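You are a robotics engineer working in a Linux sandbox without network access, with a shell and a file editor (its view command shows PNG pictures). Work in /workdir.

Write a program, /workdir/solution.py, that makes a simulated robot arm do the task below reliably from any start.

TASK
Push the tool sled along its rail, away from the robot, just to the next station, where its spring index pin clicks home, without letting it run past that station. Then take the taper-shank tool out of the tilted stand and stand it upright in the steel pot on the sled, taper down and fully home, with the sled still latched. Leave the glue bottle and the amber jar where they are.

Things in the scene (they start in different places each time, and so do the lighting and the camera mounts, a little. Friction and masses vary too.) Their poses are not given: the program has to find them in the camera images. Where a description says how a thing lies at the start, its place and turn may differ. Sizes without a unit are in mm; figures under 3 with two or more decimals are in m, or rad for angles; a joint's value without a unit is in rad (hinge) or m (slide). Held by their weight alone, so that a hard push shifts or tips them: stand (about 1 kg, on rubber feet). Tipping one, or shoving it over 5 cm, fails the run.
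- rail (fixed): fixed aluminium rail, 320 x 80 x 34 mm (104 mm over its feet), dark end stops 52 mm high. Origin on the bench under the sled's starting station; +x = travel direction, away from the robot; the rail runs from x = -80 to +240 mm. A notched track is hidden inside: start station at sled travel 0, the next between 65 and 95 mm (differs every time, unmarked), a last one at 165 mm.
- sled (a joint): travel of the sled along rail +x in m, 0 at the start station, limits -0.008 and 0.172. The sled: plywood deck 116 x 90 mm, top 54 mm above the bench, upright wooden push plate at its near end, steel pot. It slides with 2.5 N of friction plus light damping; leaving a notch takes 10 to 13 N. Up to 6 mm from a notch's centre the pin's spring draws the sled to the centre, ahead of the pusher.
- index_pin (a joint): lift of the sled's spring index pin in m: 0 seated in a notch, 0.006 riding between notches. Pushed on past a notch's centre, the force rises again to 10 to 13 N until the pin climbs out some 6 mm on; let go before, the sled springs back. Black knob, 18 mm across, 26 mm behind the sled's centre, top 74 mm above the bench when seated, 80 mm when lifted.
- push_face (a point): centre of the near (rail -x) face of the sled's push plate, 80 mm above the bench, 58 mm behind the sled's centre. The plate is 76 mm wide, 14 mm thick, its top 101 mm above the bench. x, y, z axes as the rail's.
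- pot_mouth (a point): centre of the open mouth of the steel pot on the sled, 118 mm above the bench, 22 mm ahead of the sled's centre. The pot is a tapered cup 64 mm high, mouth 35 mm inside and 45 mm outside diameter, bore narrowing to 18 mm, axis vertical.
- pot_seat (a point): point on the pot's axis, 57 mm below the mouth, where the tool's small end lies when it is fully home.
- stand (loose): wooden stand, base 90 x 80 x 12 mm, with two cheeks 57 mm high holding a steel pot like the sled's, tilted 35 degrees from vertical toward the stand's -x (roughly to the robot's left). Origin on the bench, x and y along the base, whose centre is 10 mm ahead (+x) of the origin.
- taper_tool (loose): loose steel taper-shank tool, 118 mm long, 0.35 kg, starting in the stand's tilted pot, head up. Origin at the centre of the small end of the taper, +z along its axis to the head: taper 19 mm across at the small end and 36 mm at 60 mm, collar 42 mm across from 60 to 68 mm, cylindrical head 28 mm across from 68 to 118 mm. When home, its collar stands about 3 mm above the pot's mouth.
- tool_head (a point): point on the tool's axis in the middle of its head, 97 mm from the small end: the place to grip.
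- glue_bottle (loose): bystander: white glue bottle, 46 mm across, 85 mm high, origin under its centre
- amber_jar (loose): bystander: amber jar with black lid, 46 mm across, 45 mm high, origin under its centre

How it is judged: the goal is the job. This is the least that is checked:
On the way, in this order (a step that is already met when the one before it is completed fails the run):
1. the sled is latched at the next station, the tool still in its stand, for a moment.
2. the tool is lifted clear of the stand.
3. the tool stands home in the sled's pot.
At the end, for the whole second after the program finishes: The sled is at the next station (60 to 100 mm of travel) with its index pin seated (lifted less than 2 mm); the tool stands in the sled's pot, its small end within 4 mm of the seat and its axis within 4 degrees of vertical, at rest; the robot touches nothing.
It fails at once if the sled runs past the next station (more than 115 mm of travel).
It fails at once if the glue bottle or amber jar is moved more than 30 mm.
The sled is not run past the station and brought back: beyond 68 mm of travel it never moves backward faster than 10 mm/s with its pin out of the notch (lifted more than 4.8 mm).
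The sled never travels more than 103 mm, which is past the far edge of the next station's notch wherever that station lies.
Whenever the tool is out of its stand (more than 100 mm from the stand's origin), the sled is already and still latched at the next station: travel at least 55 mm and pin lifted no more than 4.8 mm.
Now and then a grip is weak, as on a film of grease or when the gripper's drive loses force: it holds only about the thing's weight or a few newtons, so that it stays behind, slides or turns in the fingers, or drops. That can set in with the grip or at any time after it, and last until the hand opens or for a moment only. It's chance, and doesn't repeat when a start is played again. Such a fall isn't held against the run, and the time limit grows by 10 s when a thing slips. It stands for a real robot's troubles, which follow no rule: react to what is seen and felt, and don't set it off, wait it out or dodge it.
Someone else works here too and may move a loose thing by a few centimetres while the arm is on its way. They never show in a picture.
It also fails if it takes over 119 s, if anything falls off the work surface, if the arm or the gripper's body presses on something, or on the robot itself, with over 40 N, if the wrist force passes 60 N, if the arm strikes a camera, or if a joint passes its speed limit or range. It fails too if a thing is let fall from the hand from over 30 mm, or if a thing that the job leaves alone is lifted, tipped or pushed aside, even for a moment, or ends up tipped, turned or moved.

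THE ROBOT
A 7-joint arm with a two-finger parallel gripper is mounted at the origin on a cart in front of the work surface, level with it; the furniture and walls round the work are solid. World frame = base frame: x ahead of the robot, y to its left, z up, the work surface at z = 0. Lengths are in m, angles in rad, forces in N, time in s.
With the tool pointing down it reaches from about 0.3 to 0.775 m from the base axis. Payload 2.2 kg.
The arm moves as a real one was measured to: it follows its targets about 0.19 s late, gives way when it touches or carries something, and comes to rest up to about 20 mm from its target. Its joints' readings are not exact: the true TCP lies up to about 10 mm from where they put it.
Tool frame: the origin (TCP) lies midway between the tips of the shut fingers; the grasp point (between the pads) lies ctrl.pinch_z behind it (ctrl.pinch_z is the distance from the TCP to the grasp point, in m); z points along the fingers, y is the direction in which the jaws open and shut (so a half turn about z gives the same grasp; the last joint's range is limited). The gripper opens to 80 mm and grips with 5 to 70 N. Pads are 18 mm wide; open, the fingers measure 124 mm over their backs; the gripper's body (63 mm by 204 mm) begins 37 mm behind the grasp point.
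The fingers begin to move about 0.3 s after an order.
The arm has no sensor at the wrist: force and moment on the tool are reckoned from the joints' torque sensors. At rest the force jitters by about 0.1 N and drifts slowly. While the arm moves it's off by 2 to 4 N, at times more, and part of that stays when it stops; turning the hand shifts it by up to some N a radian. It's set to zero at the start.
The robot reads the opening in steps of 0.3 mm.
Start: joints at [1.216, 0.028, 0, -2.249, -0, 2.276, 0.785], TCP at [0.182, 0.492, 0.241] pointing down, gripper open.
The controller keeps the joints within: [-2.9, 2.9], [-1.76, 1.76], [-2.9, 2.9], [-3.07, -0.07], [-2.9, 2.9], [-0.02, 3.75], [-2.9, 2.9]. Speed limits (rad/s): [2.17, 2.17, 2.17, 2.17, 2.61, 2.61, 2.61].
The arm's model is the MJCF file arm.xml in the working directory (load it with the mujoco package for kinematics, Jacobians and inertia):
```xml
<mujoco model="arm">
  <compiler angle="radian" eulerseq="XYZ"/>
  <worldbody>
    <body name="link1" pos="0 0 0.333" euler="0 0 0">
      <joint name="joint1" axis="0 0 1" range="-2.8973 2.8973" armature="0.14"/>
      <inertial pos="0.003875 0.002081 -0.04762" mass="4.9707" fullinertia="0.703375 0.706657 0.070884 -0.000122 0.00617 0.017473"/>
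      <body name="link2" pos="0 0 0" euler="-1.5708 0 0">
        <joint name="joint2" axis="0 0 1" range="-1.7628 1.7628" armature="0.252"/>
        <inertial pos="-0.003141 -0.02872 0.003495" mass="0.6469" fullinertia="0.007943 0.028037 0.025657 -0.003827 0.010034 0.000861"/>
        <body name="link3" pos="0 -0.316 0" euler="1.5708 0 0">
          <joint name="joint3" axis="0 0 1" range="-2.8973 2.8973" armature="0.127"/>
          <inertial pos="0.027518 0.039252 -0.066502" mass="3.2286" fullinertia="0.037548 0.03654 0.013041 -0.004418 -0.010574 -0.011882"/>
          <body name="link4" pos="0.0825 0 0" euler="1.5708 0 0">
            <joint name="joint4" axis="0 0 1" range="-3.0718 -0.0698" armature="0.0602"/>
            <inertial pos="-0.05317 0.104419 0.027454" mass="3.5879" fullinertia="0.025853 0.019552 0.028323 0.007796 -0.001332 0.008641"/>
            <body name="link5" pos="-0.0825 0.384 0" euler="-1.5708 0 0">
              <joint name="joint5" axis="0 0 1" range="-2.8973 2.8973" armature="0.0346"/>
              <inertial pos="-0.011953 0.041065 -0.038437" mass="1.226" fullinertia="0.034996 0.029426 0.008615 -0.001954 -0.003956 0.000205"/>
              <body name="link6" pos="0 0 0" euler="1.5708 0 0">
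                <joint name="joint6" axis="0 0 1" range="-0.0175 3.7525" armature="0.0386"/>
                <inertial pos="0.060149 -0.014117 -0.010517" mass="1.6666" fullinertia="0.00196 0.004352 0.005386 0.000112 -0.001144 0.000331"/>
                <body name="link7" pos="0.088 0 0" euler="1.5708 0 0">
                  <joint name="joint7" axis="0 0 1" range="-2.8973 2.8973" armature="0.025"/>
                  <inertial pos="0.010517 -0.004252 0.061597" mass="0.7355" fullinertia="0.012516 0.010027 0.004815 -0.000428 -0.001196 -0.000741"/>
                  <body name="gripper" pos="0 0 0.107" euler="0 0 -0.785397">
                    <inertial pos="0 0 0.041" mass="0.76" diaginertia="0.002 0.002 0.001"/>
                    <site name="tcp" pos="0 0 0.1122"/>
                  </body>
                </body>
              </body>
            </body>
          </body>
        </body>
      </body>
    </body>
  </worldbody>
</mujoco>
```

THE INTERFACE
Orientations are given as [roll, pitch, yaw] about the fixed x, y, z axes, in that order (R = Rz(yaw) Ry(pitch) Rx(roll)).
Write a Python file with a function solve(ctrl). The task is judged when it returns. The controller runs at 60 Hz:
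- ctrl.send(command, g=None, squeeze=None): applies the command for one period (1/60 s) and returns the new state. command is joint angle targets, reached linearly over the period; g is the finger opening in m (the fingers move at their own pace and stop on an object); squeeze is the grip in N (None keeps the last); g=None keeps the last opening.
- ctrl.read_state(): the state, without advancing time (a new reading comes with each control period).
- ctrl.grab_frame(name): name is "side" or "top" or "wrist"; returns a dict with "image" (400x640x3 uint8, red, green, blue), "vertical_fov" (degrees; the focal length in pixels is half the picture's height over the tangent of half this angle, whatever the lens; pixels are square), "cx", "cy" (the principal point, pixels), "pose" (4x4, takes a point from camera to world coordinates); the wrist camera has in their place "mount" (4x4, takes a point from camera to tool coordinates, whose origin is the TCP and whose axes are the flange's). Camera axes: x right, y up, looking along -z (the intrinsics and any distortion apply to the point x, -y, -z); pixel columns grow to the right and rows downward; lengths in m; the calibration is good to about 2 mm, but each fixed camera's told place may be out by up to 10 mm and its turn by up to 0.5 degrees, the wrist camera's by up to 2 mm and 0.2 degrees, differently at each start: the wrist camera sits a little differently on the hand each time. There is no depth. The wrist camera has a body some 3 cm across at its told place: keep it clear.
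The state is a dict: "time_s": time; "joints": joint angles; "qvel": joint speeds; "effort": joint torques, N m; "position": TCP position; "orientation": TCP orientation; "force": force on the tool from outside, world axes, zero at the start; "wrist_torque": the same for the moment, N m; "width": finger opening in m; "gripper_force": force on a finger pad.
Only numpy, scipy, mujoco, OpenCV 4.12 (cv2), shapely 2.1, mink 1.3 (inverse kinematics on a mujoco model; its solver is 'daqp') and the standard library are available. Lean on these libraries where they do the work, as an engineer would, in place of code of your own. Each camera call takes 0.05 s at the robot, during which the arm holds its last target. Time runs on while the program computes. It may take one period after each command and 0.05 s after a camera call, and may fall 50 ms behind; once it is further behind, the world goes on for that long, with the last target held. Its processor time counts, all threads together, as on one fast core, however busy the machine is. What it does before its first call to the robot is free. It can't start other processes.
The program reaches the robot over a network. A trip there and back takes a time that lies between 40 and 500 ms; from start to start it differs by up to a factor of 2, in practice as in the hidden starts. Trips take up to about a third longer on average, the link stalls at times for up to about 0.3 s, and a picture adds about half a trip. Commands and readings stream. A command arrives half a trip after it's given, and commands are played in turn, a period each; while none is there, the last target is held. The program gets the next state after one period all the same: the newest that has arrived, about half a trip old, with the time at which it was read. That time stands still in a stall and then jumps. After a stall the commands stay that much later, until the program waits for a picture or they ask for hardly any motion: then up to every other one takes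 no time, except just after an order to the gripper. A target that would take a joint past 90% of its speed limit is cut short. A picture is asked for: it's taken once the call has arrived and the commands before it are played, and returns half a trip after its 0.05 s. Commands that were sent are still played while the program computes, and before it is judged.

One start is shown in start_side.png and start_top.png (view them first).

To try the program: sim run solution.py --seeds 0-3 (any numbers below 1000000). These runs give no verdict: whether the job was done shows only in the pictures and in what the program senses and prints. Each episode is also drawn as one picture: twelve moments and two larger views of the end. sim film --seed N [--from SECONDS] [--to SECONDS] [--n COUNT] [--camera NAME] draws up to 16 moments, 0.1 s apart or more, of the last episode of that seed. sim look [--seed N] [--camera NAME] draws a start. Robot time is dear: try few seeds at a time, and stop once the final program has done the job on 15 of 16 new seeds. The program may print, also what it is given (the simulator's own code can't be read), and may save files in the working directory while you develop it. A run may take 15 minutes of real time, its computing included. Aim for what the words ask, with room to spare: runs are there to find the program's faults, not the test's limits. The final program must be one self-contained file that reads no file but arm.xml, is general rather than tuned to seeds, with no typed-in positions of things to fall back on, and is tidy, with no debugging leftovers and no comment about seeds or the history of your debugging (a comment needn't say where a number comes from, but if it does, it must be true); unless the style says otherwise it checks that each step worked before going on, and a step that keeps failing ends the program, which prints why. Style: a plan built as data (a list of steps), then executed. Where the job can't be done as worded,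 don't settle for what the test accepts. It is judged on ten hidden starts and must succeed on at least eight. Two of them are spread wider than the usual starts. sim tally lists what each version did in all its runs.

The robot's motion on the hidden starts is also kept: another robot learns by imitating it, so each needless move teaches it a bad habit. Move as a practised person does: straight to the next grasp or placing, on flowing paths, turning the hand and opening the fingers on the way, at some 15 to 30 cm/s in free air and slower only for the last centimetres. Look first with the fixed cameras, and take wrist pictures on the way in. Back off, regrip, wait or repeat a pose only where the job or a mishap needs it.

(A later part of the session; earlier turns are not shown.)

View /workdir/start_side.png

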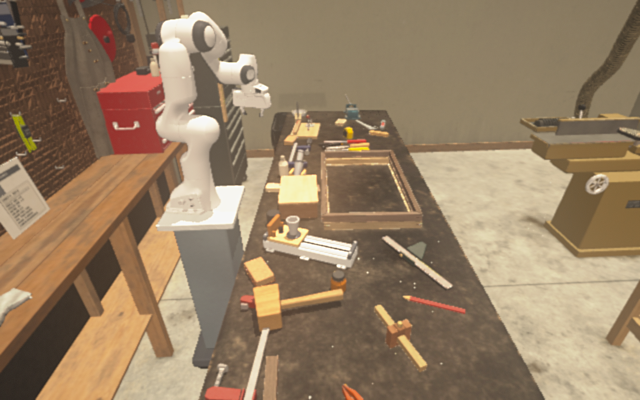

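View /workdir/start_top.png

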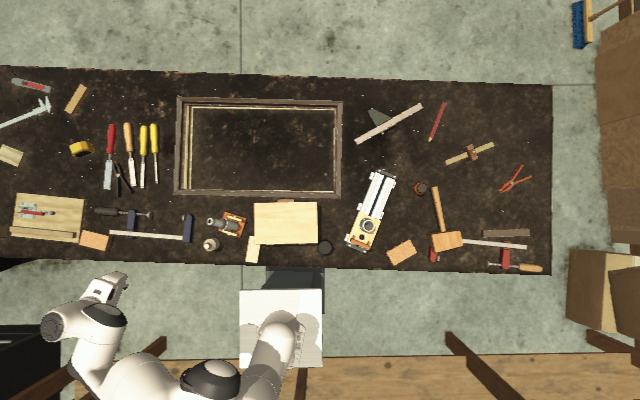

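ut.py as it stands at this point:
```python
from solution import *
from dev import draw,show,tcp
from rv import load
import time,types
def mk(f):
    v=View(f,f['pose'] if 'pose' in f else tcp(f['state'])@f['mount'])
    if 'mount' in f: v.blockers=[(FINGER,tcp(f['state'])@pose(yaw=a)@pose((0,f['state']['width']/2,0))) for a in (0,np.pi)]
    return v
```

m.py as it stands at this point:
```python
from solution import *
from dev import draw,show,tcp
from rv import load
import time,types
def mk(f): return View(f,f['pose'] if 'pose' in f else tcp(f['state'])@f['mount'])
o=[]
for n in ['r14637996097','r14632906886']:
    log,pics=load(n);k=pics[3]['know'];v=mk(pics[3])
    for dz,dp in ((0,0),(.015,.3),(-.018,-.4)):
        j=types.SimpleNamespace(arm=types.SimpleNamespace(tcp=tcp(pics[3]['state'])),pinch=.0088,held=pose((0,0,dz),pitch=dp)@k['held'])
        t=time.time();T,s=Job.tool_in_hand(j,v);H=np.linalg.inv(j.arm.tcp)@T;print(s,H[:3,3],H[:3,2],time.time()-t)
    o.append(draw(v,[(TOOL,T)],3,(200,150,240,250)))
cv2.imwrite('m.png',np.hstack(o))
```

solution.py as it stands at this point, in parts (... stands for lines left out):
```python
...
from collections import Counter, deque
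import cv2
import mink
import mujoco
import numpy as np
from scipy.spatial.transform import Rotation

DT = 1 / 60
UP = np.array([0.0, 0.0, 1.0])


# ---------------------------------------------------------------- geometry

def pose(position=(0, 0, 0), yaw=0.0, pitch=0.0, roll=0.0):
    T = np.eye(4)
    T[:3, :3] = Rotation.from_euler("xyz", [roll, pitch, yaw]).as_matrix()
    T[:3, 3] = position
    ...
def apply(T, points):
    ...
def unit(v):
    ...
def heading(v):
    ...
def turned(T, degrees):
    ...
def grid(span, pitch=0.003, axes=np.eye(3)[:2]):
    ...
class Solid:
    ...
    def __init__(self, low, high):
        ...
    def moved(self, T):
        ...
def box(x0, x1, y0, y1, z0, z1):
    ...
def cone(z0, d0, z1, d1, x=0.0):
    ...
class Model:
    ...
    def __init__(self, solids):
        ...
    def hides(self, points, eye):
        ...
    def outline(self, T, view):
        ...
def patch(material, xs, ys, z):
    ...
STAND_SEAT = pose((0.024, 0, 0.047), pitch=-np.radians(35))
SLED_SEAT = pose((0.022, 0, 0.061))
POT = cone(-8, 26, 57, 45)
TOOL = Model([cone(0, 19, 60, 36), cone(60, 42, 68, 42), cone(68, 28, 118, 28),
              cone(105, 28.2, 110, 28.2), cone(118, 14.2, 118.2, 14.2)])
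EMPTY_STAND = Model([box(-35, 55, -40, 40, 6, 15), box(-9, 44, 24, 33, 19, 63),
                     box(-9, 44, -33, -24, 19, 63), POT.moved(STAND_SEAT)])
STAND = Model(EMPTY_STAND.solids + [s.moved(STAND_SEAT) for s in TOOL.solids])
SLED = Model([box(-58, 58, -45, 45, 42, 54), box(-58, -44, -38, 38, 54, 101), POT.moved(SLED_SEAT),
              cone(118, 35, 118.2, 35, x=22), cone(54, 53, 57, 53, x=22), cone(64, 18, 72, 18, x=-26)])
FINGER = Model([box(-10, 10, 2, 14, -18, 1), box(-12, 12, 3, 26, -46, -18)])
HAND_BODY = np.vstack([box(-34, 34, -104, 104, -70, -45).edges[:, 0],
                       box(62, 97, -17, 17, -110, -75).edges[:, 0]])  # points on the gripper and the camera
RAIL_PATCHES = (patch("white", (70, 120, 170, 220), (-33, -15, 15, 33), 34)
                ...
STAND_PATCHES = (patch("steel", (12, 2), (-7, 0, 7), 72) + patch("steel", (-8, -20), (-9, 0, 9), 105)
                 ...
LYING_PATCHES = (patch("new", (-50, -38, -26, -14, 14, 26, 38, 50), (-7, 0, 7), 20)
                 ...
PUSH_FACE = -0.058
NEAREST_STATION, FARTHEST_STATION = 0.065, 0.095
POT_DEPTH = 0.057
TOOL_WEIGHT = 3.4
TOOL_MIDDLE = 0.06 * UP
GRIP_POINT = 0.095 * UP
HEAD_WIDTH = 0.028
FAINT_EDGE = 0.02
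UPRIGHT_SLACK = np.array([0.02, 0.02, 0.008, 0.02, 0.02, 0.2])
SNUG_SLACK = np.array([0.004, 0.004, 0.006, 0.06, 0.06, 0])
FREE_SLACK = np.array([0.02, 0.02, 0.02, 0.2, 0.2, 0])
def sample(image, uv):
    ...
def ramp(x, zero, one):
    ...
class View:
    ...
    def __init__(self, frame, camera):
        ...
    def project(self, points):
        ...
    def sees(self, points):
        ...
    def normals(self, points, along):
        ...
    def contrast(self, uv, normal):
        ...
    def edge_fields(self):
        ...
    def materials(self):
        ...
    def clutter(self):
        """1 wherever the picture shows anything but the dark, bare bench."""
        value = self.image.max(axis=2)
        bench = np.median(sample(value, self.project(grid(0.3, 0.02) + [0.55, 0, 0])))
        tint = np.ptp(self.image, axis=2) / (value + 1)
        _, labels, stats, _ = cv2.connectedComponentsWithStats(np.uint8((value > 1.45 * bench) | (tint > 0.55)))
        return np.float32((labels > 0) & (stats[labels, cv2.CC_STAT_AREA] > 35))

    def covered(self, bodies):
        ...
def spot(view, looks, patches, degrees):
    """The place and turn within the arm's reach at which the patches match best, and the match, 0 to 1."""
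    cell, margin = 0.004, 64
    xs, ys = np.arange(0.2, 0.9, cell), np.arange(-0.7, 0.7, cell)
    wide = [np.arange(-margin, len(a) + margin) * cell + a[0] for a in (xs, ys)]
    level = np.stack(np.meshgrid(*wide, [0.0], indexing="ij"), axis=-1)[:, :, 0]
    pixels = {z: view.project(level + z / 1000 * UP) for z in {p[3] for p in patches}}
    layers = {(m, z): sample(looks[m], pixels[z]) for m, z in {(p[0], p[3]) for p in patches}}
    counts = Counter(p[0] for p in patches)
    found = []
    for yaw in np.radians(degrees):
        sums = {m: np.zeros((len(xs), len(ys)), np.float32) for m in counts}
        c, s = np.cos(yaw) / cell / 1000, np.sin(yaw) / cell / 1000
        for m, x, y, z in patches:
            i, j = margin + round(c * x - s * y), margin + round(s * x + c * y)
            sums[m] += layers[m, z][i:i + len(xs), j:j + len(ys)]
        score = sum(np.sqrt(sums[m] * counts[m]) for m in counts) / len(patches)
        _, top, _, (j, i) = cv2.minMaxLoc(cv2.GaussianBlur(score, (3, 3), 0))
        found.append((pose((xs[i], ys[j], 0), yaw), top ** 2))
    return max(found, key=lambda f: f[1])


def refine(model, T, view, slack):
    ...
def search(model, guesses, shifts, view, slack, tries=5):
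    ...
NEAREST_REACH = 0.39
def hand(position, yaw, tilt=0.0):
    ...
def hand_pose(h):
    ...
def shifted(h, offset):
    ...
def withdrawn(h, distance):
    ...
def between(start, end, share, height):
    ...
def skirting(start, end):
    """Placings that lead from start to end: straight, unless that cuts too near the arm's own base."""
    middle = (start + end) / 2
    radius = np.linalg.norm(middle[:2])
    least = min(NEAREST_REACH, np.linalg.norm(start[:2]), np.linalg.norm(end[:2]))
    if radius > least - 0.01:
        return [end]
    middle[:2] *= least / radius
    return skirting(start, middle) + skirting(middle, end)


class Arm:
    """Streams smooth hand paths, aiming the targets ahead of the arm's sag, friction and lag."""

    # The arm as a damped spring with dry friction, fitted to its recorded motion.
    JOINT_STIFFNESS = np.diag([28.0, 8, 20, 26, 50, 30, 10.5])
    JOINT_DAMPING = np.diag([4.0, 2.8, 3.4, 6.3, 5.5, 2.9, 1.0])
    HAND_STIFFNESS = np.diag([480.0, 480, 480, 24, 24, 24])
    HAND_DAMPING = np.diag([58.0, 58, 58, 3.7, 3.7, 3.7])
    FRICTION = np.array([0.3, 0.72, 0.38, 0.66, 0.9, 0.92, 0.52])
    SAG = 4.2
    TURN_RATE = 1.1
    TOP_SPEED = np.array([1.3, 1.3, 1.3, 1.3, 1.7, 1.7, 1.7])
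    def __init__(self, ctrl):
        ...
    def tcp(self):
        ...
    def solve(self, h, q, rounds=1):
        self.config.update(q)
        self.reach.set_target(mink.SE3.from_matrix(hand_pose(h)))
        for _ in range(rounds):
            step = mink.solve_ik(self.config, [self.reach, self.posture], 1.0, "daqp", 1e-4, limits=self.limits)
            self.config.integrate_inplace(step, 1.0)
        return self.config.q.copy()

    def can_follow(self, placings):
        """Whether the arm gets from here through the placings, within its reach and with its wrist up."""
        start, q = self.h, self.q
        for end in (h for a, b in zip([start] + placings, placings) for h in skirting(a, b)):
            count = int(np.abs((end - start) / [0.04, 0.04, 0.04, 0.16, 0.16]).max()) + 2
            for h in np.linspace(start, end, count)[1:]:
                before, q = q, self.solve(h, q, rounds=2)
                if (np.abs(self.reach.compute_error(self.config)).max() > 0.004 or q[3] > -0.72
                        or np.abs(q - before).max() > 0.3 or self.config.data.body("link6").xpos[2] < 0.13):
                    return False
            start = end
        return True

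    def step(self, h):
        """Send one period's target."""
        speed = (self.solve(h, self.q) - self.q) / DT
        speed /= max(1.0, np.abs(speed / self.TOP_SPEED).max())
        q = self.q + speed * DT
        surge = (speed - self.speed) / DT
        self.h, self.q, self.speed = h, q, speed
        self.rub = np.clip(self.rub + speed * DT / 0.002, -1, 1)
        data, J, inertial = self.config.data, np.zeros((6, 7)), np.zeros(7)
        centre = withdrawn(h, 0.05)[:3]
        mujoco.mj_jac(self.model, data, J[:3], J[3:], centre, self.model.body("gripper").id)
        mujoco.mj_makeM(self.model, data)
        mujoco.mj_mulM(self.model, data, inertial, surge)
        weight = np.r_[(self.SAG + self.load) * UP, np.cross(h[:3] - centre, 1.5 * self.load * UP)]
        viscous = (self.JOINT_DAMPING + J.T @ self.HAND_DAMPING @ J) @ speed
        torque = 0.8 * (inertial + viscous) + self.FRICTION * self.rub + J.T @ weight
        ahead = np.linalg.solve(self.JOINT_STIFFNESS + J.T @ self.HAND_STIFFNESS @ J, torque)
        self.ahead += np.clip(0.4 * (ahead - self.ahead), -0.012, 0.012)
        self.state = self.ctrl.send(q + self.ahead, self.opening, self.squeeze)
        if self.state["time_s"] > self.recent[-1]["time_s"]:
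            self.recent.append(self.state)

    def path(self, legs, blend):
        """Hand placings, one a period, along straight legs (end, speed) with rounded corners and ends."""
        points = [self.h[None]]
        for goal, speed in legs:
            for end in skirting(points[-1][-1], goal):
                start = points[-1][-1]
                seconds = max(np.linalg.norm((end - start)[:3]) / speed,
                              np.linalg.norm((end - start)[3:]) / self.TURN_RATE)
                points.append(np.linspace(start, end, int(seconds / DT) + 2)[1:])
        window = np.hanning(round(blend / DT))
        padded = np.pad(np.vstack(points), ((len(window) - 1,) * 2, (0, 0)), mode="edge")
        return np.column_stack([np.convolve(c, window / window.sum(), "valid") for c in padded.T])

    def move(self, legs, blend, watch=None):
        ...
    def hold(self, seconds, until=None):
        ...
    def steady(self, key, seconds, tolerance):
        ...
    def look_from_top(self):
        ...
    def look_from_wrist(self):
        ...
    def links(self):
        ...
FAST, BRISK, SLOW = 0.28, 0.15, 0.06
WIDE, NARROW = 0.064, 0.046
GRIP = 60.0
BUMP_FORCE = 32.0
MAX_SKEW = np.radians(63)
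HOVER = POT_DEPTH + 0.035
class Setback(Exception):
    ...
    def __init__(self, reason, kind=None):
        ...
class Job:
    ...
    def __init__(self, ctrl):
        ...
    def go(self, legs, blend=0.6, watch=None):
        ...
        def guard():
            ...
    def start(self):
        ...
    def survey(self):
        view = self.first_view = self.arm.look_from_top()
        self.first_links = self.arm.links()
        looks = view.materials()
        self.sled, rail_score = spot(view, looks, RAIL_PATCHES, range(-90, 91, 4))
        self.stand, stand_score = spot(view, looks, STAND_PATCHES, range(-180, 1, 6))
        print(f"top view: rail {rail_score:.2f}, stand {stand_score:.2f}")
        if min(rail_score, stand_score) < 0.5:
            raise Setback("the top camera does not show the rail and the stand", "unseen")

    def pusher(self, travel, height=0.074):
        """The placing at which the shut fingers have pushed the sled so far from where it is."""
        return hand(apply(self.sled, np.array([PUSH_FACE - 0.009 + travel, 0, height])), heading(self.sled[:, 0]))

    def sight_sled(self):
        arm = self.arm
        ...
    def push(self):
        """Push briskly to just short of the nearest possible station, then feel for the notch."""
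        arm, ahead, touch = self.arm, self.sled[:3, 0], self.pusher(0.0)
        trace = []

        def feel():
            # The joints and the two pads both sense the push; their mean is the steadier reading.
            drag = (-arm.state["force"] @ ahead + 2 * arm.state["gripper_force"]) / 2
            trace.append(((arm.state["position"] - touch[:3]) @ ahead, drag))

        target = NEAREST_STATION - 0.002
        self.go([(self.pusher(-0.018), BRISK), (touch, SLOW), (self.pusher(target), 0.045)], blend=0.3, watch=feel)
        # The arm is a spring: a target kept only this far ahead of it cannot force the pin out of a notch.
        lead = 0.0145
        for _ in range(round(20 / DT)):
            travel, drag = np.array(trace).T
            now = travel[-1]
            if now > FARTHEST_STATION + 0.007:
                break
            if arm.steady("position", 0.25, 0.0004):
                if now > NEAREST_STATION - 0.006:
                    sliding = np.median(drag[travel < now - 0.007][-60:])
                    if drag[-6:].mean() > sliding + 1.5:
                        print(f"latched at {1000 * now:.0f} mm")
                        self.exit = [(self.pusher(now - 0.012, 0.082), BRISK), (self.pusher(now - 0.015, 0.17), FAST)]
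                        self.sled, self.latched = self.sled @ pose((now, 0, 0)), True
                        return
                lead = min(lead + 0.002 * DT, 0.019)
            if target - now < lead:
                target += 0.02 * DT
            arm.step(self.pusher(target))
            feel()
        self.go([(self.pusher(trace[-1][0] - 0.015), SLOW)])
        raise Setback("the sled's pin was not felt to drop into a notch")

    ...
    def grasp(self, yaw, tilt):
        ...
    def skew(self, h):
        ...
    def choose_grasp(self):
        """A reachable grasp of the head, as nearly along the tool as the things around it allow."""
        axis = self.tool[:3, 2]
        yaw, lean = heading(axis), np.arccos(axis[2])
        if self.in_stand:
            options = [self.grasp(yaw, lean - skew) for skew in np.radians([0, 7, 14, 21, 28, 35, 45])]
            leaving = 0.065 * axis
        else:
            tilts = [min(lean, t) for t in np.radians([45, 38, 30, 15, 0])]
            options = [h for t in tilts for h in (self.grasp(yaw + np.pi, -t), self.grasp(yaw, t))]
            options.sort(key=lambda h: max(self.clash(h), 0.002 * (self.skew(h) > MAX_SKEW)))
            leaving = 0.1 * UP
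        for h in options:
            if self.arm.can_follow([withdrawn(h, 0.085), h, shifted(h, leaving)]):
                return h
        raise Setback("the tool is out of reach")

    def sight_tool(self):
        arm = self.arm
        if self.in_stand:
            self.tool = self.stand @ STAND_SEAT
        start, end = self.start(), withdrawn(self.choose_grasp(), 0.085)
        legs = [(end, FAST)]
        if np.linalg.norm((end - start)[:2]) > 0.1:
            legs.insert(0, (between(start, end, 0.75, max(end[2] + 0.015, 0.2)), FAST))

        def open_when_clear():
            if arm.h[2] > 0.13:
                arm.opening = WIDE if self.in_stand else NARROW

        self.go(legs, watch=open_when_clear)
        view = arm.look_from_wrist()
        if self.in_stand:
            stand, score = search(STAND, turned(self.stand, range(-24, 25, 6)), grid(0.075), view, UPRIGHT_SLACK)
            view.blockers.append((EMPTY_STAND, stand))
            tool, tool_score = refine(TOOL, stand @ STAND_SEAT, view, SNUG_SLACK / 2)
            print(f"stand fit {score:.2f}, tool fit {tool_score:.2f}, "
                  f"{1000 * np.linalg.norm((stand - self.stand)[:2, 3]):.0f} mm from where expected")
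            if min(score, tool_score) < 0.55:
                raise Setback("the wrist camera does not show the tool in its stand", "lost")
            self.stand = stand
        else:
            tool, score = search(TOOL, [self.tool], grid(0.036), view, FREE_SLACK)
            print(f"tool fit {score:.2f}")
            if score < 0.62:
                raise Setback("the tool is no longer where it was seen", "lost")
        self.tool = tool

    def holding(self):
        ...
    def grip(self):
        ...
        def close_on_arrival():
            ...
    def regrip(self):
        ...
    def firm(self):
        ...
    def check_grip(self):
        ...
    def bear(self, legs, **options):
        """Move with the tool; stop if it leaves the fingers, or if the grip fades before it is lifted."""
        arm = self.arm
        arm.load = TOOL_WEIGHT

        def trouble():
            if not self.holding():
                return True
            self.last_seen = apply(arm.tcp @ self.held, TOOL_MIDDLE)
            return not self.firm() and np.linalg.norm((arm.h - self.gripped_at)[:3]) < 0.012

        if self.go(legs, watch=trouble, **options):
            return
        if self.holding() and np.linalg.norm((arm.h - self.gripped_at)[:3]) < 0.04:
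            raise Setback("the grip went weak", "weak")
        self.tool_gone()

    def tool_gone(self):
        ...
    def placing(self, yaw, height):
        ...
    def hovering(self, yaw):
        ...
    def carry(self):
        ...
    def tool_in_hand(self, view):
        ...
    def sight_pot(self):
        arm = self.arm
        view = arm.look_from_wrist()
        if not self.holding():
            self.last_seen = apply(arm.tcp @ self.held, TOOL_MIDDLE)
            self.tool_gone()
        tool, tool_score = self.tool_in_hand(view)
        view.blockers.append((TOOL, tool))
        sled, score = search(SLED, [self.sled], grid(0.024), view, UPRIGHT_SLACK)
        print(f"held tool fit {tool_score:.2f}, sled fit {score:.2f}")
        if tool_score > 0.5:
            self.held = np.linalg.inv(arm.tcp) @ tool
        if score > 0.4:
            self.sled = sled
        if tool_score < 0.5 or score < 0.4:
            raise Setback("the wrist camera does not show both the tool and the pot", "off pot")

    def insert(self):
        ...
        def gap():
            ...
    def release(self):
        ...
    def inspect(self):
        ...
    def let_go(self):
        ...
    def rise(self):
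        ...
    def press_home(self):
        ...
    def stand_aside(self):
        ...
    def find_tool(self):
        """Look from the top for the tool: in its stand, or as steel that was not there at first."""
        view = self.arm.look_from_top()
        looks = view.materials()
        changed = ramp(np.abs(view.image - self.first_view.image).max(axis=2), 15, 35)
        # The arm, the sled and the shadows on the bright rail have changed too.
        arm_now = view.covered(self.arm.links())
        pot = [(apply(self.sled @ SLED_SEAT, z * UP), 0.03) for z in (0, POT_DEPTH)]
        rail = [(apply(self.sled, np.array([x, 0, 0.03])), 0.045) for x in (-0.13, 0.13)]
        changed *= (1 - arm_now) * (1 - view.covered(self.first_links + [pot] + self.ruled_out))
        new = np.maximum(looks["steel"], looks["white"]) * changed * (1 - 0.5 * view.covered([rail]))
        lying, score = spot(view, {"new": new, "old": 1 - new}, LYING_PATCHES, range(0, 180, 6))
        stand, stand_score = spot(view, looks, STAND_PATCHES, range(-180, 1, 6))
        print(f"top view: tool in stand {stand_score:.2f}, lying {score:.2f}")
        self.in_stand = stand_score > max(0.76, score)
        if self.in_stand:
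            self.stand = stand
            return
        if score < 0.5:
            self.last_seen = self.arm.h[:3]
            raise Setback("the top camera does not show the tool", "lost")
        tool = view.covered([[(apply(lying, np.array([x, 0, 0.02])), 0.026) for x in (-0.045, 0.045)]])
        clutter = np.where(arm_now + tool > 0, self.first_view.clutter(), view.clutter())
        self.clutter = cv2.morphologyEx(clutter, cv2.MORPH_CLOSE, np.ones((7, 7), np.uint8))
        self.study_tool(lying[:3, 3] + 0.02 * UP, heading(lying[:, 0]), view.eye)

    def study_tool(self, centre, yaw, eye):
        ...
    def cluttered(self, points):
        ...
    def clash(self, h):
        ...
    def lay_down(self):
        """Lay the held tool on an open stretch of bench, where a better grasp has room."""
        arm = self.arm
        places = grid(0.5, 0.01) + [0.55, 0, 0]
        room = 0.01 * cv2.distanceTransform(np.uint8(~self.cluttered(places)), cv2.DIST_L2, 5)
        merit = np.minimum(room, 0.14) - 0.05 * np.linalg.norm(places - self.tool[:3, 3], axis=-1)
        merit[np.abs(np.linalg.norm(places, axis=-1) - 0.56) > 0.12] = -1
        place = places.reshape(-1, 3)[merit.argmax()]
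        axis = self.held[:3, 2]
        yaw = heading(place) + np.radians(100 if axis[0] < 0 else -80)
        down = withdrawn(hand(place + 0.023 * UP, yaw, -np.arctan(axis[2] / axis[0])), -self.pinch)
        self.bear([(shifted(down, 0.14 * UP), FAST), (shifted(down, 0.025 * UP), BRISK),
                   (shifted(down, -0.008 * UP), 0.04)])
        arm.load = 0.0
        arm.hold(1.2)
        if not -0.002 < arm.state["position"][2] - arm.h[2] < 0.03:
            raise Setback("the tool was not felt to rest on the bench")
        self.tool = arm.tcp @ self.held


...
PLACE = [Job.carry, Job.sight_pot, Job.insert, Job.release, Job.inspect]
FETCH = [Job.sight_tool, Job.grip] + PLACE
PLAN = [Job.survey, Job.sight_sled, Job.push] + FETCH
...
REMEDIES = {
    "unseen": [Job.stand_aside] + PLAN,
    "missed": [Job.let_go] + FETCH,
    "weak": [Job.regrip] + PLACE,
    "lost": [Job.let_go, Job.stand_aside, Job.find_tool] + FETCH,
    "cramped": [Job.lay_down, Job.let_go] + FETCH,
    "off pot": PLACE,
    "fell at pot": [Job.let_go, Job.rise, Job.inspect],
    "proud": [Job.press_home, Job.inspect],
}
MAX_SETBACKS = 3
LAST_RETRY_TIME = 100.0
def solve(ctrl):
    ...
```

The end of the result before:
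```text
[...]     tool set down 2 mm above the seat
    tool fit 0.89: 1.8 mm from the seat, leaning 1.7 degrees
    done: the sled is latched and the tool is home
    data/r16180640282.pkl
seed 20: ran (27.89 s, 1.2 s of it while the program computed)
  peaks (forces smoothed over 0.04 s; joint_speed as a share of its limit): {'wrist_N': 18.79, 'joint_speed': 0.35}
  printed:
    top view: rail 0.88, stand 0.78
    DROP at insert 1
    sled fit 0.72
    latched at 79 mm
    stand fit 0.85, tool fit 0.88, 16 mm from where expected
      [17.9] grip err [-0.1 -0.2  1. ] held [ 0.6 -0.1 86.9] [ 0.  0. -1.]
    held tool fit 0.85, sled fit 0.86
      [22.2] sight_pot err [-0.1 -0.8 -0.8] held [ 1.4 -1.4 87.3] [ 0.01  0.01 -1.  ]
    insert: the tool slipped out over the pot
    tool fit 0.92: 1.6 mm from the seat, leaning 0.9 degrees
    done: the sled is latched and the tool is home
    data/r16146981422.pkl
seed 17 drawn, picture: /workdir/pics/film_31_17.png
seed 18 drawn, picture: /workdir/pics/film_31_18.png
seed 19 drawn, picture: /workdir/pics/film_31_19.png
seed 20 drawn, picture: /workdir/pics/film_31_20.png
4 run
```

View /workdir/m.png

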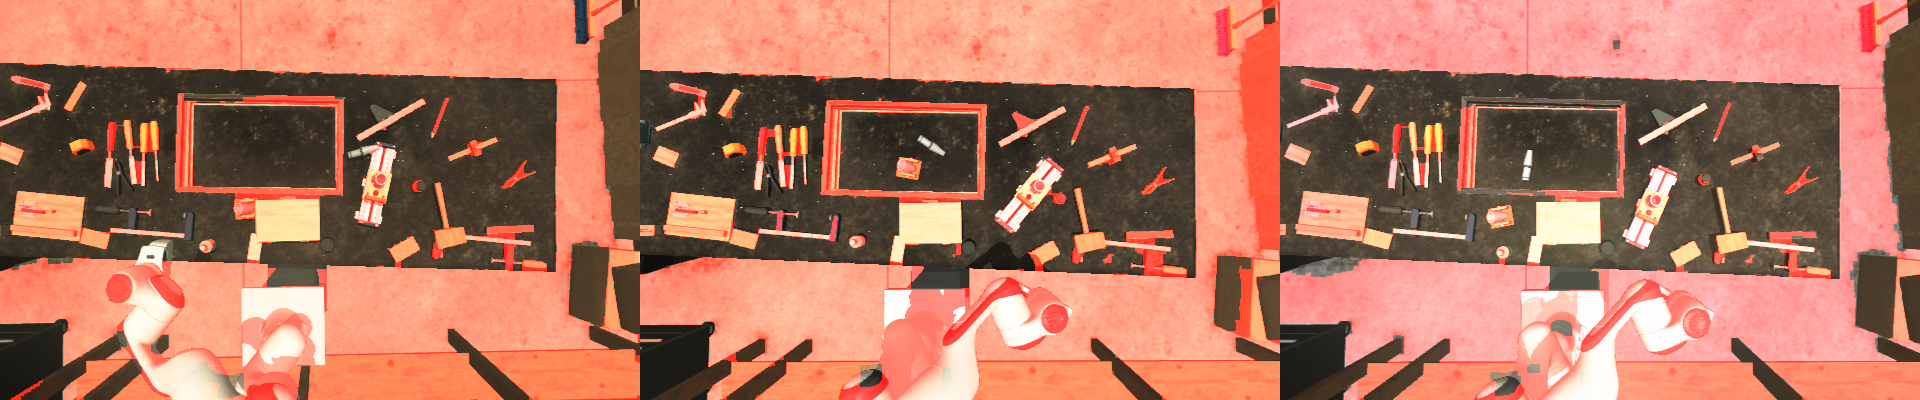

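```bash
cd /workdir; python - <<'E'
s=open('solution.py').read()
s=s.replace('''sliding = np.median(drag[travel < now - 0.007][-60:])
                    if drag[-6:].mean() > sliding + 1.5:''','''sliding = np.percentile(drag[travel < now - 0.007][-60:], 30)
                    if drag[-6:].mean() > sliding + 2.0:''').replace("0.002 * DT, 0.019)","0.002 * DT, 0.0175)")
s=s.replace('''        if self.holding() and np.linalg.norm((arm.h - self.gripped_at)[:3]) < 0.04:
            raise Setback("the grip went weak", "weak")
        self.tool_gone()''','''        if not self.holding():
            self.tool_gone()
        if np.linalg.norm((arm.h - self.gripped_at)[:3]) < 0.04:
            raise Setback("the grip went weak", "weak")
        raise Setback("the tool shifted in the fingers", "off pot")''')
s=s.replace("self.in_stand = stand_score > max(0.76, score)","self.in_stand = self.gripped_at is None or stand_score > max(0.76, score)")
s=s.replace('''            self.tool = self.stand @ STAND_SEAT
        start, end''','''            self.tool = self.stand @ STAND_SEAT
        self.last_seen = apply(self.tool, TOOL_MIDDLE)
        start, end''')
s=s.replace("grid(0.3, 0.02) + [0.55, 0, 0]","grid(0.3, 0.02) + MID_REACH").replace("grid(0.5, 0.01) + [0.55, 0, 0]","grid(0.5, 0.01) + MID_REACH").replace("- 0.56) > 0.12]","- MID_REACH[0]) > 0.13]").replace("UP = np.array([0.0, 0.0, 1.0])\n","UP = np.array([0.0, 0.0, 1.0])\nMID_REACH = np.array([0.55, 0.0, 0.0])\n")
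s=s.replace('''        self.stand, stand_score = spot(view, looks, STAND_PATCHES, range(-180, 1, 6))
''','''        self.stand, stand_score = self.spot_stand(view, looks)
''').replace("stand, stand_score = spot(view, looks, STAND_PATCHES, range(-180, 1, 6))","stand, stand_score = self.spot_stand(view, looks)")
s=s.replace('''    def pusher(self''','''    def spot_stand(self, view, looks):
        """Find the stand anywhere but on the sled, which has much the same colours."""
        sled = view.covered([[(apply(self.sled, np.array([x, 0, 0.07])), 0.06) for x in (-0.04, 0.04)]])
        return spot(view, {m: look * (1 - sled) for m, look in looks.items()}, STAND_PATCHES, range(-180, 1, 6))

    def pusher(self''')
open('solution.py','w').write(s)
E
cat > m.py <<'E'
from ut import *
import glob
f0=pickle.load(open('data/cap3.pkl','rb')) if 0 else None
import pickle
f0=pickle.load(open('data/cap3.pkl','rb'))
class C:
    pinch_z=.0088
    def read_state(s): return s.st
    def grab_frame(s,n): return s.p
    def send(s,q,g,f): s.c.append(q);return s.st
c=C();c.st=f0['state'];j=Job(c);out=[]
import io,contextlib
for i in range(5,45):
    c.p=dict(f0['top'],image=cv2.imread(f'pics/look_{i}.png')[...,::-1].copy())
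    with contextlib.redirect_stdout(io.StringIO()): j.survey()
    v=j.first_view;L=v.materials();T,s=j.spot_stand(v,L);m=v.covered([[(T[:3,3]+.06*UP,.11)]])
    T2,s2=j.spot_stand(v,{k:np.where(m>0,np.float32(k=='dark'),x) for k,x in L.items()});out.append((s,s2,*T2[:2,3]))
out=np.array(out);print('true min',out[:,0].min(),'false max',out[:,1].max(),'least margin',(out[:,0]-out[:,1]).min());print(out[np.argsort(-out[:,1])[:4]])
# notch detector replay
for n in sorted(glob.glob('data/r15[5-9]*.pkl')+glob.glob('data/r16*.pkl')):
    log,pics=load(n);i=[k for k,l in enumerate(log) if l['tag']=='push'];L=log[i[0]:i[-1]+45];S=pics[2]['know']['sled'];ex=S[:3,0]
    x=np.array([l['position']@ex for l in L]);dr=np.array([(-l['force']@ex+2*l['gripper_force'])/2 for l in L]);t=np.array([l['time_s'] for l in L]);xe=x[len(i)-1];false=-9;hit=None
    for k in range(100,len(L)):
        w=(t>=t[k]-.25)&(np.arange(len(L))<=k)
        if x[k]>x[np.argmax(dr>11)]+.055 and len(set(t[w]))>7 and np.ptp(x[w])<.0004:
            e=dr[k-5:k+1].mean()-np.percentile(dr[:k][x[:k]<x[k]-.007][-60:],30)
            if x[k]<xe-.002: false=max(false,e)
            elif e>2 and hit is None: hit=k-len(i)+1
    pad=np.array([l['gripper_force'] for l in L])
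    print(n[5:],'false excess %.1f'%false,'hit frame',hit,'notch load %.1f'%(2*pad[len(i)-20:].max()),'breakout %.1f'%(2*pad.max()),'crept %.2f'%(1e3*(x[len(i)-15:].max()-x[len(i)-15])))
# reach sweep
rng=np.random.default_rng(0);bad=0;mx=0;sk=[];q0=j.arm.q.copy();h0=j.arm.h.copy();errs=[]
for n in range(150):
    a=j.arm;a.q=q0.copy();a.h=h0.copy();a.speed=a.speed*0;c.c=[];j.exit=[];j.in_stand=True
    j.sled=pose((rng.uniform(.30,.52),rng.uniform(-.46,-.25),0),np.radians(rng.uniform(-60,8)));j.stand=pose((rng.uniform(.33,.74),rng.uniform(0,.33),0),np.radians(rng.uniform(-155,-55)))
    E=[];st=Arm.step
    def step(h): st(a,h);E.append(np.linalg.norm(a.reach.compute_error(a.config)[:3]) if np.abs(a.speed/a.TOP_SPEED).max()<.999 else 9)
    a.step=step;j.holding=lambda:True;j.firm=lambda:True
    try:
        e=j.pusher(-.018,.155);j.go([(between(a.h,e,.5,a.h[2]),FAST),(e,FAST)]);j.go([(j.pusher(-.018),BRISK),(j.pusher(.1),.1)]);j.exit=[(j.pusher(.07,.17),FAST)];j.sled=j.sled@pose((.09,0,0))
        j.tool=j.stand@STAND_SEAT;g=j.choose_grasp();e=withdrawn(g,.085);j.go([(between(j.start(),e,.75,.21),FAST),(e,FAST)]);j.go([(g,.1)]);sk.append(round(np.degrees(j.skew(g))))
        j.held=np.linalg.inv(hand_pose(g))@j.tool;j.gripped_at=g;j.exit=[(shifted(g,.065*j.tool[:3,2]),BRISK)];j.carry()
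        v=np.abs(np.diff(c.c,axis=0)*60/[2.17,2.17,2.17,2.17,2.61,2.61,2.61]).max();mx=max(mx,v)
        if max(E)>.003 or v>.75: print('warn',round(max(E),4),round(v,2),show(j.sled),show(j.stand))
    except Setback as e: bad+=1;print(e,show(j.stand),show(j.sled))
print(bad,mx,Counter(sk))
E
OMP_NUM_THREADS=1 python m.py
```

```text
true min 0.6856228067319989 false max 0.557123902331714 least margin 0.12849890440028489
[[ 0.6856  0.5571  0.224  -0.436 ]
 [ 0.8397  0.5211  0.2    -0.44  ]
 [ 0.8954  0.4959  0.208  -0.452 ]
 [ 0.8987  0.4834  0.22   -0.46  ]]
r15548581654.pkl false excess -9.0 hit frame -3 notch load 10.5 breakout 18.4 crept 0.05
r15549634999.pkl false excess -9.0 hit frame 1 notch load 10.0 breakout 18.2 crept 0.09
r15550766966.pkl false excess -9.0 hit frame 1 notch load 11.0 breakout 18.4 crept 0.06
r15566116644.pkl false excess -9.0 hit frame 1 notch load 11.7 breakout 18.3 crept 0.00
r15699816531.pkl false excess -9.0 hit frame 1 notch load 11.2 breakout 18.4 crept 0.10
r15707309894.pkl false excess -9.0 hit frame -2 notch load 11.0 breakout 18.0 crept 0.03
r15708618228.pkl false excess -9.0 hit frame 2 notch load 11.0 breakout 18.4 crept 0.13
r15719616372.pkl false excess -9.0 hit frame 1 notch load 11.3 breakout 18.3 crept 0.01
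r15892481974.pkl false excess -9.0 hit frame 0 notch load 11.0 breakout 18.1 crept 0.04
r15920583435.pkl false excess -9.0 hit frame 1 notch load 11.2 breakout 18.4 crept 0.10
r15921286908.pkl false excess -9.0 hit frame 1 notch load 10.6 breakout 18.1 crept 0.13
r15921717700.pkl false excess -9.0 hit frame 0 notch load 10.8 breakout 18.4 crept 0.09
r16026064403.pkl false excess -9.0 hit frame 1 notch load 11.2 breakout 18.3 crept 0.01
r16026318371.pkl false excess -3.9 hit frame 1 notch load 10.7 breakout 18.2 crept 0.17
r16031088171.pkl false excess -9.0 hit frame 10 notch load 10.8 breakout 18.3 crept 0.10
r16040765906.pkl false excess -9.0 hit frame 2 notch load 10.6 breakout 18.0 crept 0.15
r16145414846.pkl false excess -3.8 hit frame 1 notch load 10.7 breakout 18.2 crept 0.19
r16146095862.pkl false excess -9.0 hit frame 2 notch load 11.2 breakout 18.2 crept 0.00
r16146981422.pkl false excess -9.0 hit frame 1 notch load 10.7 breakout 18.2 crept 0.18
r16180640282.pkl false excess -9.0 hit frame 0 notch load 10.8 breakout 18.4 crept 0.07
warn 9 0.93 (array([ 516.3, -342. ,    0. ]), array([  0.,   0., -23.])) (array([713.4, 269.2,   0. ]), array([   0. ,    0. , -154.7]))
warn 9 0.93 (array([ 524.5, -367.2,    0. ]), array([0. , 0. , 7.8])) (array([732.1, 226.2,   0. ]), array([  0.,   0., -90.]))
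warn 0.0 0.75 (array([ 508.3, -448.1,    0. ]), array([  0. ,   0. , -50.8])) (array([625.8, 173.4,   0. ]), array([   0.,    0., -124.]))
warn 0.0 0.81 (array([ 452.4, -472.6,    0. ]), array([  0. ,   0. , -29.4])) (array([656.5,  76.1,   0. ]), array([   0. ,    0. , -149.8]))
warn 0.0 0.89 (array([ 422.7, -254.9,    0. ]), array([0. , 0. , 0.5])) (array([667.2, 158.4,   0. ]), array([   0. ,    0. , -131.8]))
warn 0.0001 0.82 (array([ 594.2, -416.8,    0. ]), array([  0. ,   0. , -22.4])) (array([573.5, 279.9,   0. ]), array([   0. ,    0. , -140.5]))
warn 0.0 0.81 (array([ 566.2, -406.4,    0. ]), array([  0. ,   0. , -36.6])) (array([737.9, 104.3,   0. ]), array([   0. ,    0. , -136.7]))
warn 9 0.9 (array([ 580.7, -312.1,    0. ]), array([  0. ,   0. , -14.6])) (array([722.9, 305.5,   0. ]), array([  0. ,   0. , -80.2]))
warn 0.0001 0.87 (array([ 546.7, -477.4,    0. ]), array([  0. ,   0. , -50.4])) (array([604.7, 235.8,   0. ]), array([   0. ,    0. , -138.3]))
warn 0.0 0.87 (array([ 582.1, -357.6,    0. ]), array([0. , 0. , 2.1])) (array([644. , 302.1,   0. ]), array([   0. ,    0. , -142.3]))
warn 9 0.84 (array([ 406.2, -446.7,    0. ]), array([ 0. ,  0. , -0.9])) (array([590. , 163.9,   0. ]), array([   0. ,    0. , -138.6]))
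warn 9 0.9 (array([ 495. , -342.4,    0. ]), array([  0. ,   0. , -55.6])) (array([672.3, 126. ,   0. ]), array([   0. ,    0. , -122.4]))
warn 0.0 0.76 (array([ 449.1, -407.5,    0. ]), array([  0. ,   0. , -51.7])) (array([712.8, 225.7,   0. ]), array([  0. ,   0. , -72.6]))
warn 0.0 0.84 (array([ 425.6, -311.9,    0. ]), array([  0. ,   0. , -21.6])) (array([528.6, 296.6,   0. ]), array([   0. ,    0. , -146.4]))
warn 9 0.72 (array([ 589.1, -456.4,    0. ]), array([  0. ,   0. , -25.2])) (array([339.8,  53.9,   0. ]), array([  0. ,   0. , -66.7]))
warn 0.0 0.92 (array([ 418.3, -412. ,    0. ]), array([  0. ,   0. , -11.3])) (array([699.5, 112.8,   0. ]), array([   0. ,    0. , -131.1]))
warn 0.0 0.91 (array([ 571.8, -321.1,    0. ]), array([  0.,   0., -13.])) (array([704.3, 271.5,   0. ]), array([   0. ,    0. , -137.1]))
warn 0.0001 0.91 (array([ 427.7, -328.7,    0. ]), array([0. , 0. , 5.2])) (array([623.8, 323.6,   0. ]), array([  0. ,   0. , -97.5]))
warn 0.0 0.9 (array([ 605.6, -295.3,    0. ]), array([ 0. ,  0. , -7.1])) (array([694.3, 208.4,   0. ]), array([   0. ,    0. , -119.4]))
warn 0.0 0.9 (array([ 565.3, -446.3,    0. ]), array([  0. ,   0. , -48.8])) (array([689.5, 295.3,   0. ]), array([   0. ,    0. , -150.2]))
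warn 9 0.93 (array([ 446.5, -356.2,    0. ]), array([  0. ,   0. , -54.5])) (array([688.8, 310.8,   0. ]), array([   0. ,    0. , -128.8]))
warn 0.0 0.82 (array([ 363.4, -425. ,    0. ]), array([  0. ,   0. , -47.6])) (array([728.4, 296.2,   0. ]), array([  0. ,   0. , -58.9]))
warn 0.0 0.85 (array([ 409. , -502.8,    0. ]), array([  0. ,   0. , -30.5])) (array([642.5, 202.7,   0. ]), array([   0. ,    0. , -122.6]))
warn 0.0 0.92 (array([ 546.9, -345.8,    0. ]), array([0., 0., 8.])) (array([648.2, 274.1,   0. ]), array([   0.,    0., -129.]))
warn 0.0 0.87 (array([ 445.6, -339.3,    0. ]), array([  0. ,   0. , -21.4])) (array([699. , 147.8,   0. ]), array([   0. ,    0. , -114.3]))
warn 0.0 0.81 (array([ 534.1, -367.4,    0. ]), array([  0. ,   0. , -17.3])) (array([697.1,  56.1,   0. ]), array([   0.,    0., -140.]))
warn 0.0 0.92 (array([ 407.3, -353.4,    0. ]), array([  0.,   0., -10.])) (array([656.2, 194.2,   0. ]), array([   0. ,    0. , -141.9]))
warn 9 0.81 (array([ 408.3, -387.3,    0. ]), array([0. , 0. , 3.1])) (array([523.8, 295.5,   0. ]), array([   0.,    0., -109.]))
warn 0.0 0.75 (array([ 388.7, -330.3,    0. ]), array([  0.,   0., -14.])) (array([599.3, 226.8,   0. ]), array([  0. ,   0. , -96.4]))
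warn 0.0001 0.78 (array([ 567.4, -365.9,    0. ]), array([ 0. ,  0. , -0.4])) (array([576.7, 260.5,   0. ]), array([   0. ,    0. , -136.3]))
warn 0.0001 0.8 (array([ 450.2, -420.9,    0. ]), array([  0. ,   0. , -26.4])) (array([523.7, 271.4,   0. ]), array([   0. ,    0. , -137.7]))
warn 0.0001 0.8 (array([ 452.8, -466.7,    0. ]), array([  0.,   0., -40.])) (array([502.2, 317.5,   0. ]), array([   0. ,    0. , -109.1]))
the arm cannot hold the tool upright over the pot (array([341.4, 219.8,   0. ]), array([   0.,    0., -133.])) (array([ 560. , -527.8,    0. ]), array([  0. ,   0. , -55.5]))
warn 9 0.93 (array([ 421.5, -457.1,    0. ]), array([ 0. ,  0. , -9.9])) (array([682.8, 293.8,   0. ]), array([   0.,    0., -104.]))
warn 9 0.93 (array([ 412.4, -456.5,    0. ]), array([  0. ,   0. , -29.2])) (array([679.3, 214.6,   0. ]), array([   0. ,    0. , -127.6]))
warn 9 0.93 (array([ 600.3, -306.3,    0. ]), array([0., 0., 2.])) (array([716.4, 264.7,   0. ]), array([   0. ,    0. , -142.8]))
warn 9 0.79 (array([ 550.2, -330.9,    0. ]), array([0. , 0. , 6.5])) (array([502. , 325.9,   0. ]), array([   0. ,    0. , -113.5]))
warn 9 0.83 (array([ 407.6, -355.4,    0. ]), array([  0. ,   0. , -41.5])) (array([562. , 213.2,   0. ]), array([   0.,    0., -135.]))
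warn 0.0001 0.9 (array([ 492. , -407.3,    0. ]), array([  0. ,   0. , -10.1])) (array([676.5, 106.4,   0. ]), array([   0. ,    0. , -139.5]))
warn 0.0 0.89 (array([ 467. , -322.7,    0. ]), array([  0. ,   0. , -30.2])) (array([692.1, 189.9,   0. ]), array([   0. ,    0. , -112.5]))
warn 0.0 0.84 (array([ 589.8, -381.9,    0. ]), array([ 0. ,  0. , -4.2])) (array([697.1,  74.7,   0. ]), array([   0. ,    0. , -151.7]))
1 0.9308755760368744 Counter({0: 111, 28: 11, 7: 8, 45: 7, 14: 7, 21: 4, 35: 2})
```

```bash
cd /workdir; python - <<'E'
s=open('solution.py').read()
a=s.index("    def can_follow");b=s.index("    def step(self")
s=s[:a]+'''    def rehearse(self, legs):
        """Cut the legs (end, speed) into short pieces; yields each one's end, its speed and the joints' change."""
        start, q = self.h, self.q
        for goal, speed in legs:
            for end in skirting(start, goal):
                count = int(np.abs((end - start) / [0.03, 0.03, 0.03, 0.12, 0.12]).max()) + 2
                for h in np.linspace(start, end, count)[1:]:
                    before, q = q, self.solve(h, q, rounds=2)
                    yield h, speed, q - before
                start = end

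    def can_follow(self, placings, elbow=-0.6):
        """Whether the arm gets from here through the placings with its elbow bent and its wrist up."""
        return all(np.abs(self.reach.compute_error(self.config)).max() < 0.004 and np.abs(change).max() < 0.35
                   and self.config.q[3] < elbow and self.config.data.body("link6").xpos[2] > 0.13
                   for _, _, change in self.rehearse([(h, 0.0) for h in placings]))

'''+s[b:]
a=s.index("        points = [self.h[None]]");b=s.index("        return np.column_stack")
s=s[:a]+'''        knots, times = [self.h], [0.0]
        for h, speed, change in self.rehearse(legs):
            stride = h - knots[-1]
            times.append(times[-1] + max(np.linalg.norm(stride[:3]) / speed, np.linalg.norm(stride[3:]) / self.TURN_RATE,
                                         np.abs(change / self.JOINT_RATE).max(), 1e-6))
            knots.append(h)
        window = np.hanning(round(blend / DT))
        clock = np.arange(DT - len(window) * DT, times[-1] + len(window) * DT, DT)
'''+s[b:]
s=s.replace('''np.column_stack([np.convolve(c, window / window.sum(), "valid") for c in padded.T])''','''np.column_stack([np.convolve(np.interp(clock, times, c), window / window.sum(), "valid")
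                                for c in np.transpose(knots)])''')
s=s.replace("    TOP_SPEED = np.array([1.3, 1.3, 1.3, 1.3, 1.7, 1.7, 1.7])","    JOINT_RATE = np.array([0.9, 0.9, 0.9, 0.9, 1.3, 1.3, 1.3])").replace("np.abs(speed / self.TOP_SPEED).max())","np.abs(speed / self.JOINT_RATE).max() / 1.3)")
s=s.replace("shifted(h, leaving)]):","shifted(h, leaving)], elbow=-0.72):").replace("np.arange(0.2, 0.9, cell)","np.arange(0.25, 0.9, cell)").replace("lead = 0.0145","lead = 0.0135")
open('solution.py','w').write(s)
s=open('m.py').read();a=s.index("# notch");b=s.index("# reach");s=s[:a]+s[b:];s=s.replace("a.TOP_SPEED","(1.3*a.JOINT_RATE)").replace("v>.75","v>.7");open('m.py','w').write(s)
E
OMP_NUM_THREADS=1 python m.py; awk 'length>120{print FNR": "length}' solution.py
```

```text
true min 0.675001127979872 false max 0.47181599710996025 least margin 0.20318513086991175
[[ 0.675   0.4718  0.25   -0.476 ]
 [ 0.8907  0.4703  0.79   -0.384 ]
 [ 0.8655  0.4667  0.794  -0.388 ]
 [ 0.866   0.4656  0.77   -0.396 ]]
warn 0.0 0.73 (array([ 516.3, -342. ,    0. ]), array([  0.,   0., -23.])) (array([713.4, 269.2,   0. ]), array([   0. ,    0. , -154.7]))
warn 0.0 0.72 (array([ 524.5, -367.2,    0. ]), array([0. , 0. , 7.8])) (array([732.1, 226.2,   0. ]), array([  0.,   0., -90.]))
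warn 0.0 0.74 (array([ 508.3, -448.1,    0. ]), array([  0. ,   0. , -50.8])) (array([625.8, 173.4,   0. ]), array([   0.,    0., -124.]))
warn 0.0 0.71 (array([ 407.9, -295.3,    0. ]), array([ 0. ,  0. , -6.5])) (array([428.1, 289.2,   0. ]), array([   0. ,    0. , -149.1]))
warn 0.0 0.74 (array([ 452.4, -472.6,    0. ]), array([  0. ,   0. , -29.4])) (array([656.5,  76.1,   0. ]), array([   0. ,    0. , -149.8]))
warn 0.0 0.73 (array([ 422.7, -254.9,    0. ]), array([0. , 0. , 0.5])) (array([667.2, 158.4,   0. ]), array([   0. ,    0. , -131.8]))
warn 0.0 0.74 (array([ 594.2, -416.8,    0. ]), array([  0. ,   0. , -22.4])) (array([573.5, 279.9,   0. ]), array([   0. ,    0. , -140.5]))
warn 0.0 0.74 (array([ 566.2, -406.4,    0. ]), array([  0. ,   0. , -36.6])) (array([737.9, 104.3,   0. ]), array([   0. ,    0. , -136.7]))
warn 0.0 0.71 (array([ 580.7, -312.1,    0. ]), array([  0. ,   0. , -14.6])) (array([722.9, 305.5,   0. ]), array([  0. ,   0. , -80.2]))
warn 0.0 0.74 (array([ 546.7, -477.4,    0. ]), array([  0. ,   0. , -50.4])) (array([604.7, 235.8,   0. ]), array([   0. ,    0. , -138.3]))
warn 0.0 0.74 (array([ 582.1, -357.6,    0. ]), array([0. , 0. , 2.1])) (array([644. , 302.1,   0. ]), array([   0. ,    0. , -142.3]))
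warn 0.0 0.74 (array([ 406.2, -446.7,    0. ]), array([ 0. ,  0. , -0.9])) (array([590. , 163.9,   0. ]), array([   0. ,    0. , -138.6]))
warn 0.0 0.74 (array([ 495. , -342.4,    0. ]), array([  0. ,   0. , -55.6])) (array([672.3, 126. ,   0. ]), array([   0. ,    0. , -122.4]))
warn 0.0 0.73 (array([ 598.9, -336.8,    0. ]), array([  0.,   0., -27.])) (array([503.3, 289.6,   0. ]), array([   0. ,    0. , -146.3]))
warn 0.0 0.74 (array([ 425.6, -311.9,    0. ]), array([  0. ,   0. , -21.6])) (array([528.6, 296.6,   0. ]), array([   0. ,    0. , -146.4]))
warn 0.0 0.74 (array([ 418.3, -412. ,    0. ]), array([  0. ,   0. , -11.3])) (array([699.5, 112.8,   0. ]), array([   0. ,    0. , -131.1]))
warn 0.0 0.74 (array([ 571.8, -321.1,    0. ]), array([  0.,   0., -13.])) (array([704.3, 271.5,   0. ]), array([   0. ,    0. , -137.1]))
warn 0.0 0.72 (array([ 427.7, -328.7,    0. ]), array([0. , 0. , 5.2])) (array([623.8, 323.6,   0. ]), array([  0. ,   0. , -97.5]))
warn 0.0 0.74 (array([ 605.6, -295.3,    0. ]), array([ 0. ,  0. , -7.1])) (array([694.3, 208.4,   0. ]), array([   0. ,    0. , -119.4]))
warn 0.0 0.74 (array([ 565.3, -446.3,    0. ]), array([  0. ,   0. , -48.8])) (array([689.5, 295.3,   0. ]), array([   0. ,    0. , -150.2]))
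warn 0.0 0.72 (array([ 433.1, -336.3,    0. ]), array([ 0. ,  0. , -6.4])) (array([578.7,  63.2,   0. ]), array([   0. ,    0. , -143.2]))
warn 0.0 0.74 (array([ 446.5, -356.2,    0. ]), array([  0. ,   0. , -54.5])) (array([688.8, 310.8,   0. ]), array([   0. ,    0. , -128.8]))
warn 0.0 0.74 (array([ 409. , -502.8,    0. ]), array([  0. ,   0. , -30.5])) (array([642.5, 202.7,   0. ]), array([   0. ,    0. , -122.6]))
warn 0.0 0.74 (array([ 546.9, -345.8,    0. ]), array([0., 0., 8.])) (array([648.2, 274.1,   0. ]), array([   0.,    0., -129.]))
warn 0.0 0.74 (array([ 572.3, -432.3,    0. ]), array([  0. ,   0. , -25.5])) (array([573.7, 238.4,   0. ]), array([   0. ,    0. , -140.3]))
warn 0.0 0.73 (array([ 445.6, -339.3,    0. ]), array([  0. ,   0. , -21.4])) (array([699. , 147.8,   0. ]), array([   0. ,    0. , -114.3]))
warn 0.0 0.74 (array([ 534.1, -367.4,    0. ]), array([  0. ,   0. , -17.3])) (array([697.1,  56.1,   0. ]), array([   0.,    0., -140.]))
warn 0.0 0.72 (array([ 407.3, -353.4,    0. ]), array([  0.,   0., -10.])) (array([656.2, 194.2,   0. ]), array([   0. ,    0. , -141.9]))
warn 0.0 0.74 (array([ 408.3, -387.3,    0. ]), array([0. , 0. , 3.1])) (array([523.8, 295.5,   0. ]), array([   0.,    0., -109.]))
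warn 0.0 0.72 (array([ 388.7, -330.3,    0. ]), array([  0.,   0., -14.])) (array([599.3, 226.8,   0. ]), array([  0. ,   0. , -96.4]))
warn 0.0 0.7 (array([ 412. , -397.5,    0. ]), array([  0. ,   0. , -17.6])) (array([484.8, 233.8,   0. ]), array([   0. ,    0. , -131.9]))
warn 0.0 0.71 (array([ 479.5, -426. ,    0. ]), array([  0. ,   0. , -44.9])) (array([640.2,  38.6,   0. ]), array([   0. ,    0. , -130.3]))
warn 0.0 0.74 (array([ 567.4, -365.9,    0. ]), array([ 0. ,  0. , -0.4])) (array([576.7, 260.5,   0. ]), array([   0. ,    0. , -136.3]))
warn 0.0 0.74 (array([ 450.2, -420.9,    0. ]), array([  0. ,   0. , -26.4])) (array([523.7, 271.4,   0. ]), array([   0. ,    0. , -137.7]))
warn 0.0 0.74 (array([ 452.8, -466.7,    0. ]), array([  0.,   0., -40.])) (array([502.2, 317.5,   0. ]), array([   0. ,    0. , -109.1]))
warn 0.0 0.73 (array([ 421.5, -457.1,    0. ]), array([ 0. ,  0. , -9.9])) (array([682.8, 293.8,   0. ]), array([   0.,    0., -104.]))
warn 0.0 0.73 (array([ 412.4, -456.5,    0. ]), array([  0. ,   0. , -29.2])) (array([679.3, 214.6,   0. ]), array([   0. ,    0. , -127.6]))
warn 0.0 0.73 (array([ 555.7, -357.9,    0. ]), array([0. , 0. , 6.8])) (array([505.8, 276.3,   0. ]), array([   0. ,    0. , -153.5]))
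warn 0.0 0.74 (array([ 600.3, -306.3,    0. ]), array([0., 0., 2.])) (array([716.4, 264.7,   0. ]), array([   0. ,    0. , -142.8]))
warn 0.0 0.74 (array([ 550.2, -330.9,    0. ]), array([0. , 0. , 6.5])) (array([502. , 325.9,   0. ]), array([   0. ,    0. , -113.5]))
warn 0.0 0.74 (array([ 407.6, -355.4,    0. ]), array([  0. ,   0. , -41.5])) (array([562. , 213.2,   0. ]), array([   0.,    0., -135.]))
warn 0.0 0.74 (array([ 492. , -407.3,    0. ]), array([  0. ,   0. , -10.1])) (array([676.5, 106.4,   0. ]), array([   0. ,    0. , -139.5]))
warn 0.0 0.72 (array([ 467. , -322.7,    0. ]), array([  0. ,   0. , -30.2])) (array([692.1, 189.9,   0. ]), array([   0. ,    0. , -112.5]))
warn 0.0 0.74 (array([ 589.8, -381.9,    0. ]), array([ 0. ,  0. , -4.2])) (array([697.1,  74.7,   0. ]), array([   0. ,    0. , -151.7]))
warn 0.0 0.72 (array([ 501.1, -471.7,    0. ]), array([  0. ,   0. , -45.7])) (array([586.7, 164. ,   0. ]), array([   0. ,    0. , -136.3]))
0 0.7422194942263224 Counter({0: 114, 7: 8, 45: 7, 28: 7, 21: 6, 14: 6, 35: 2})
456: 121
```

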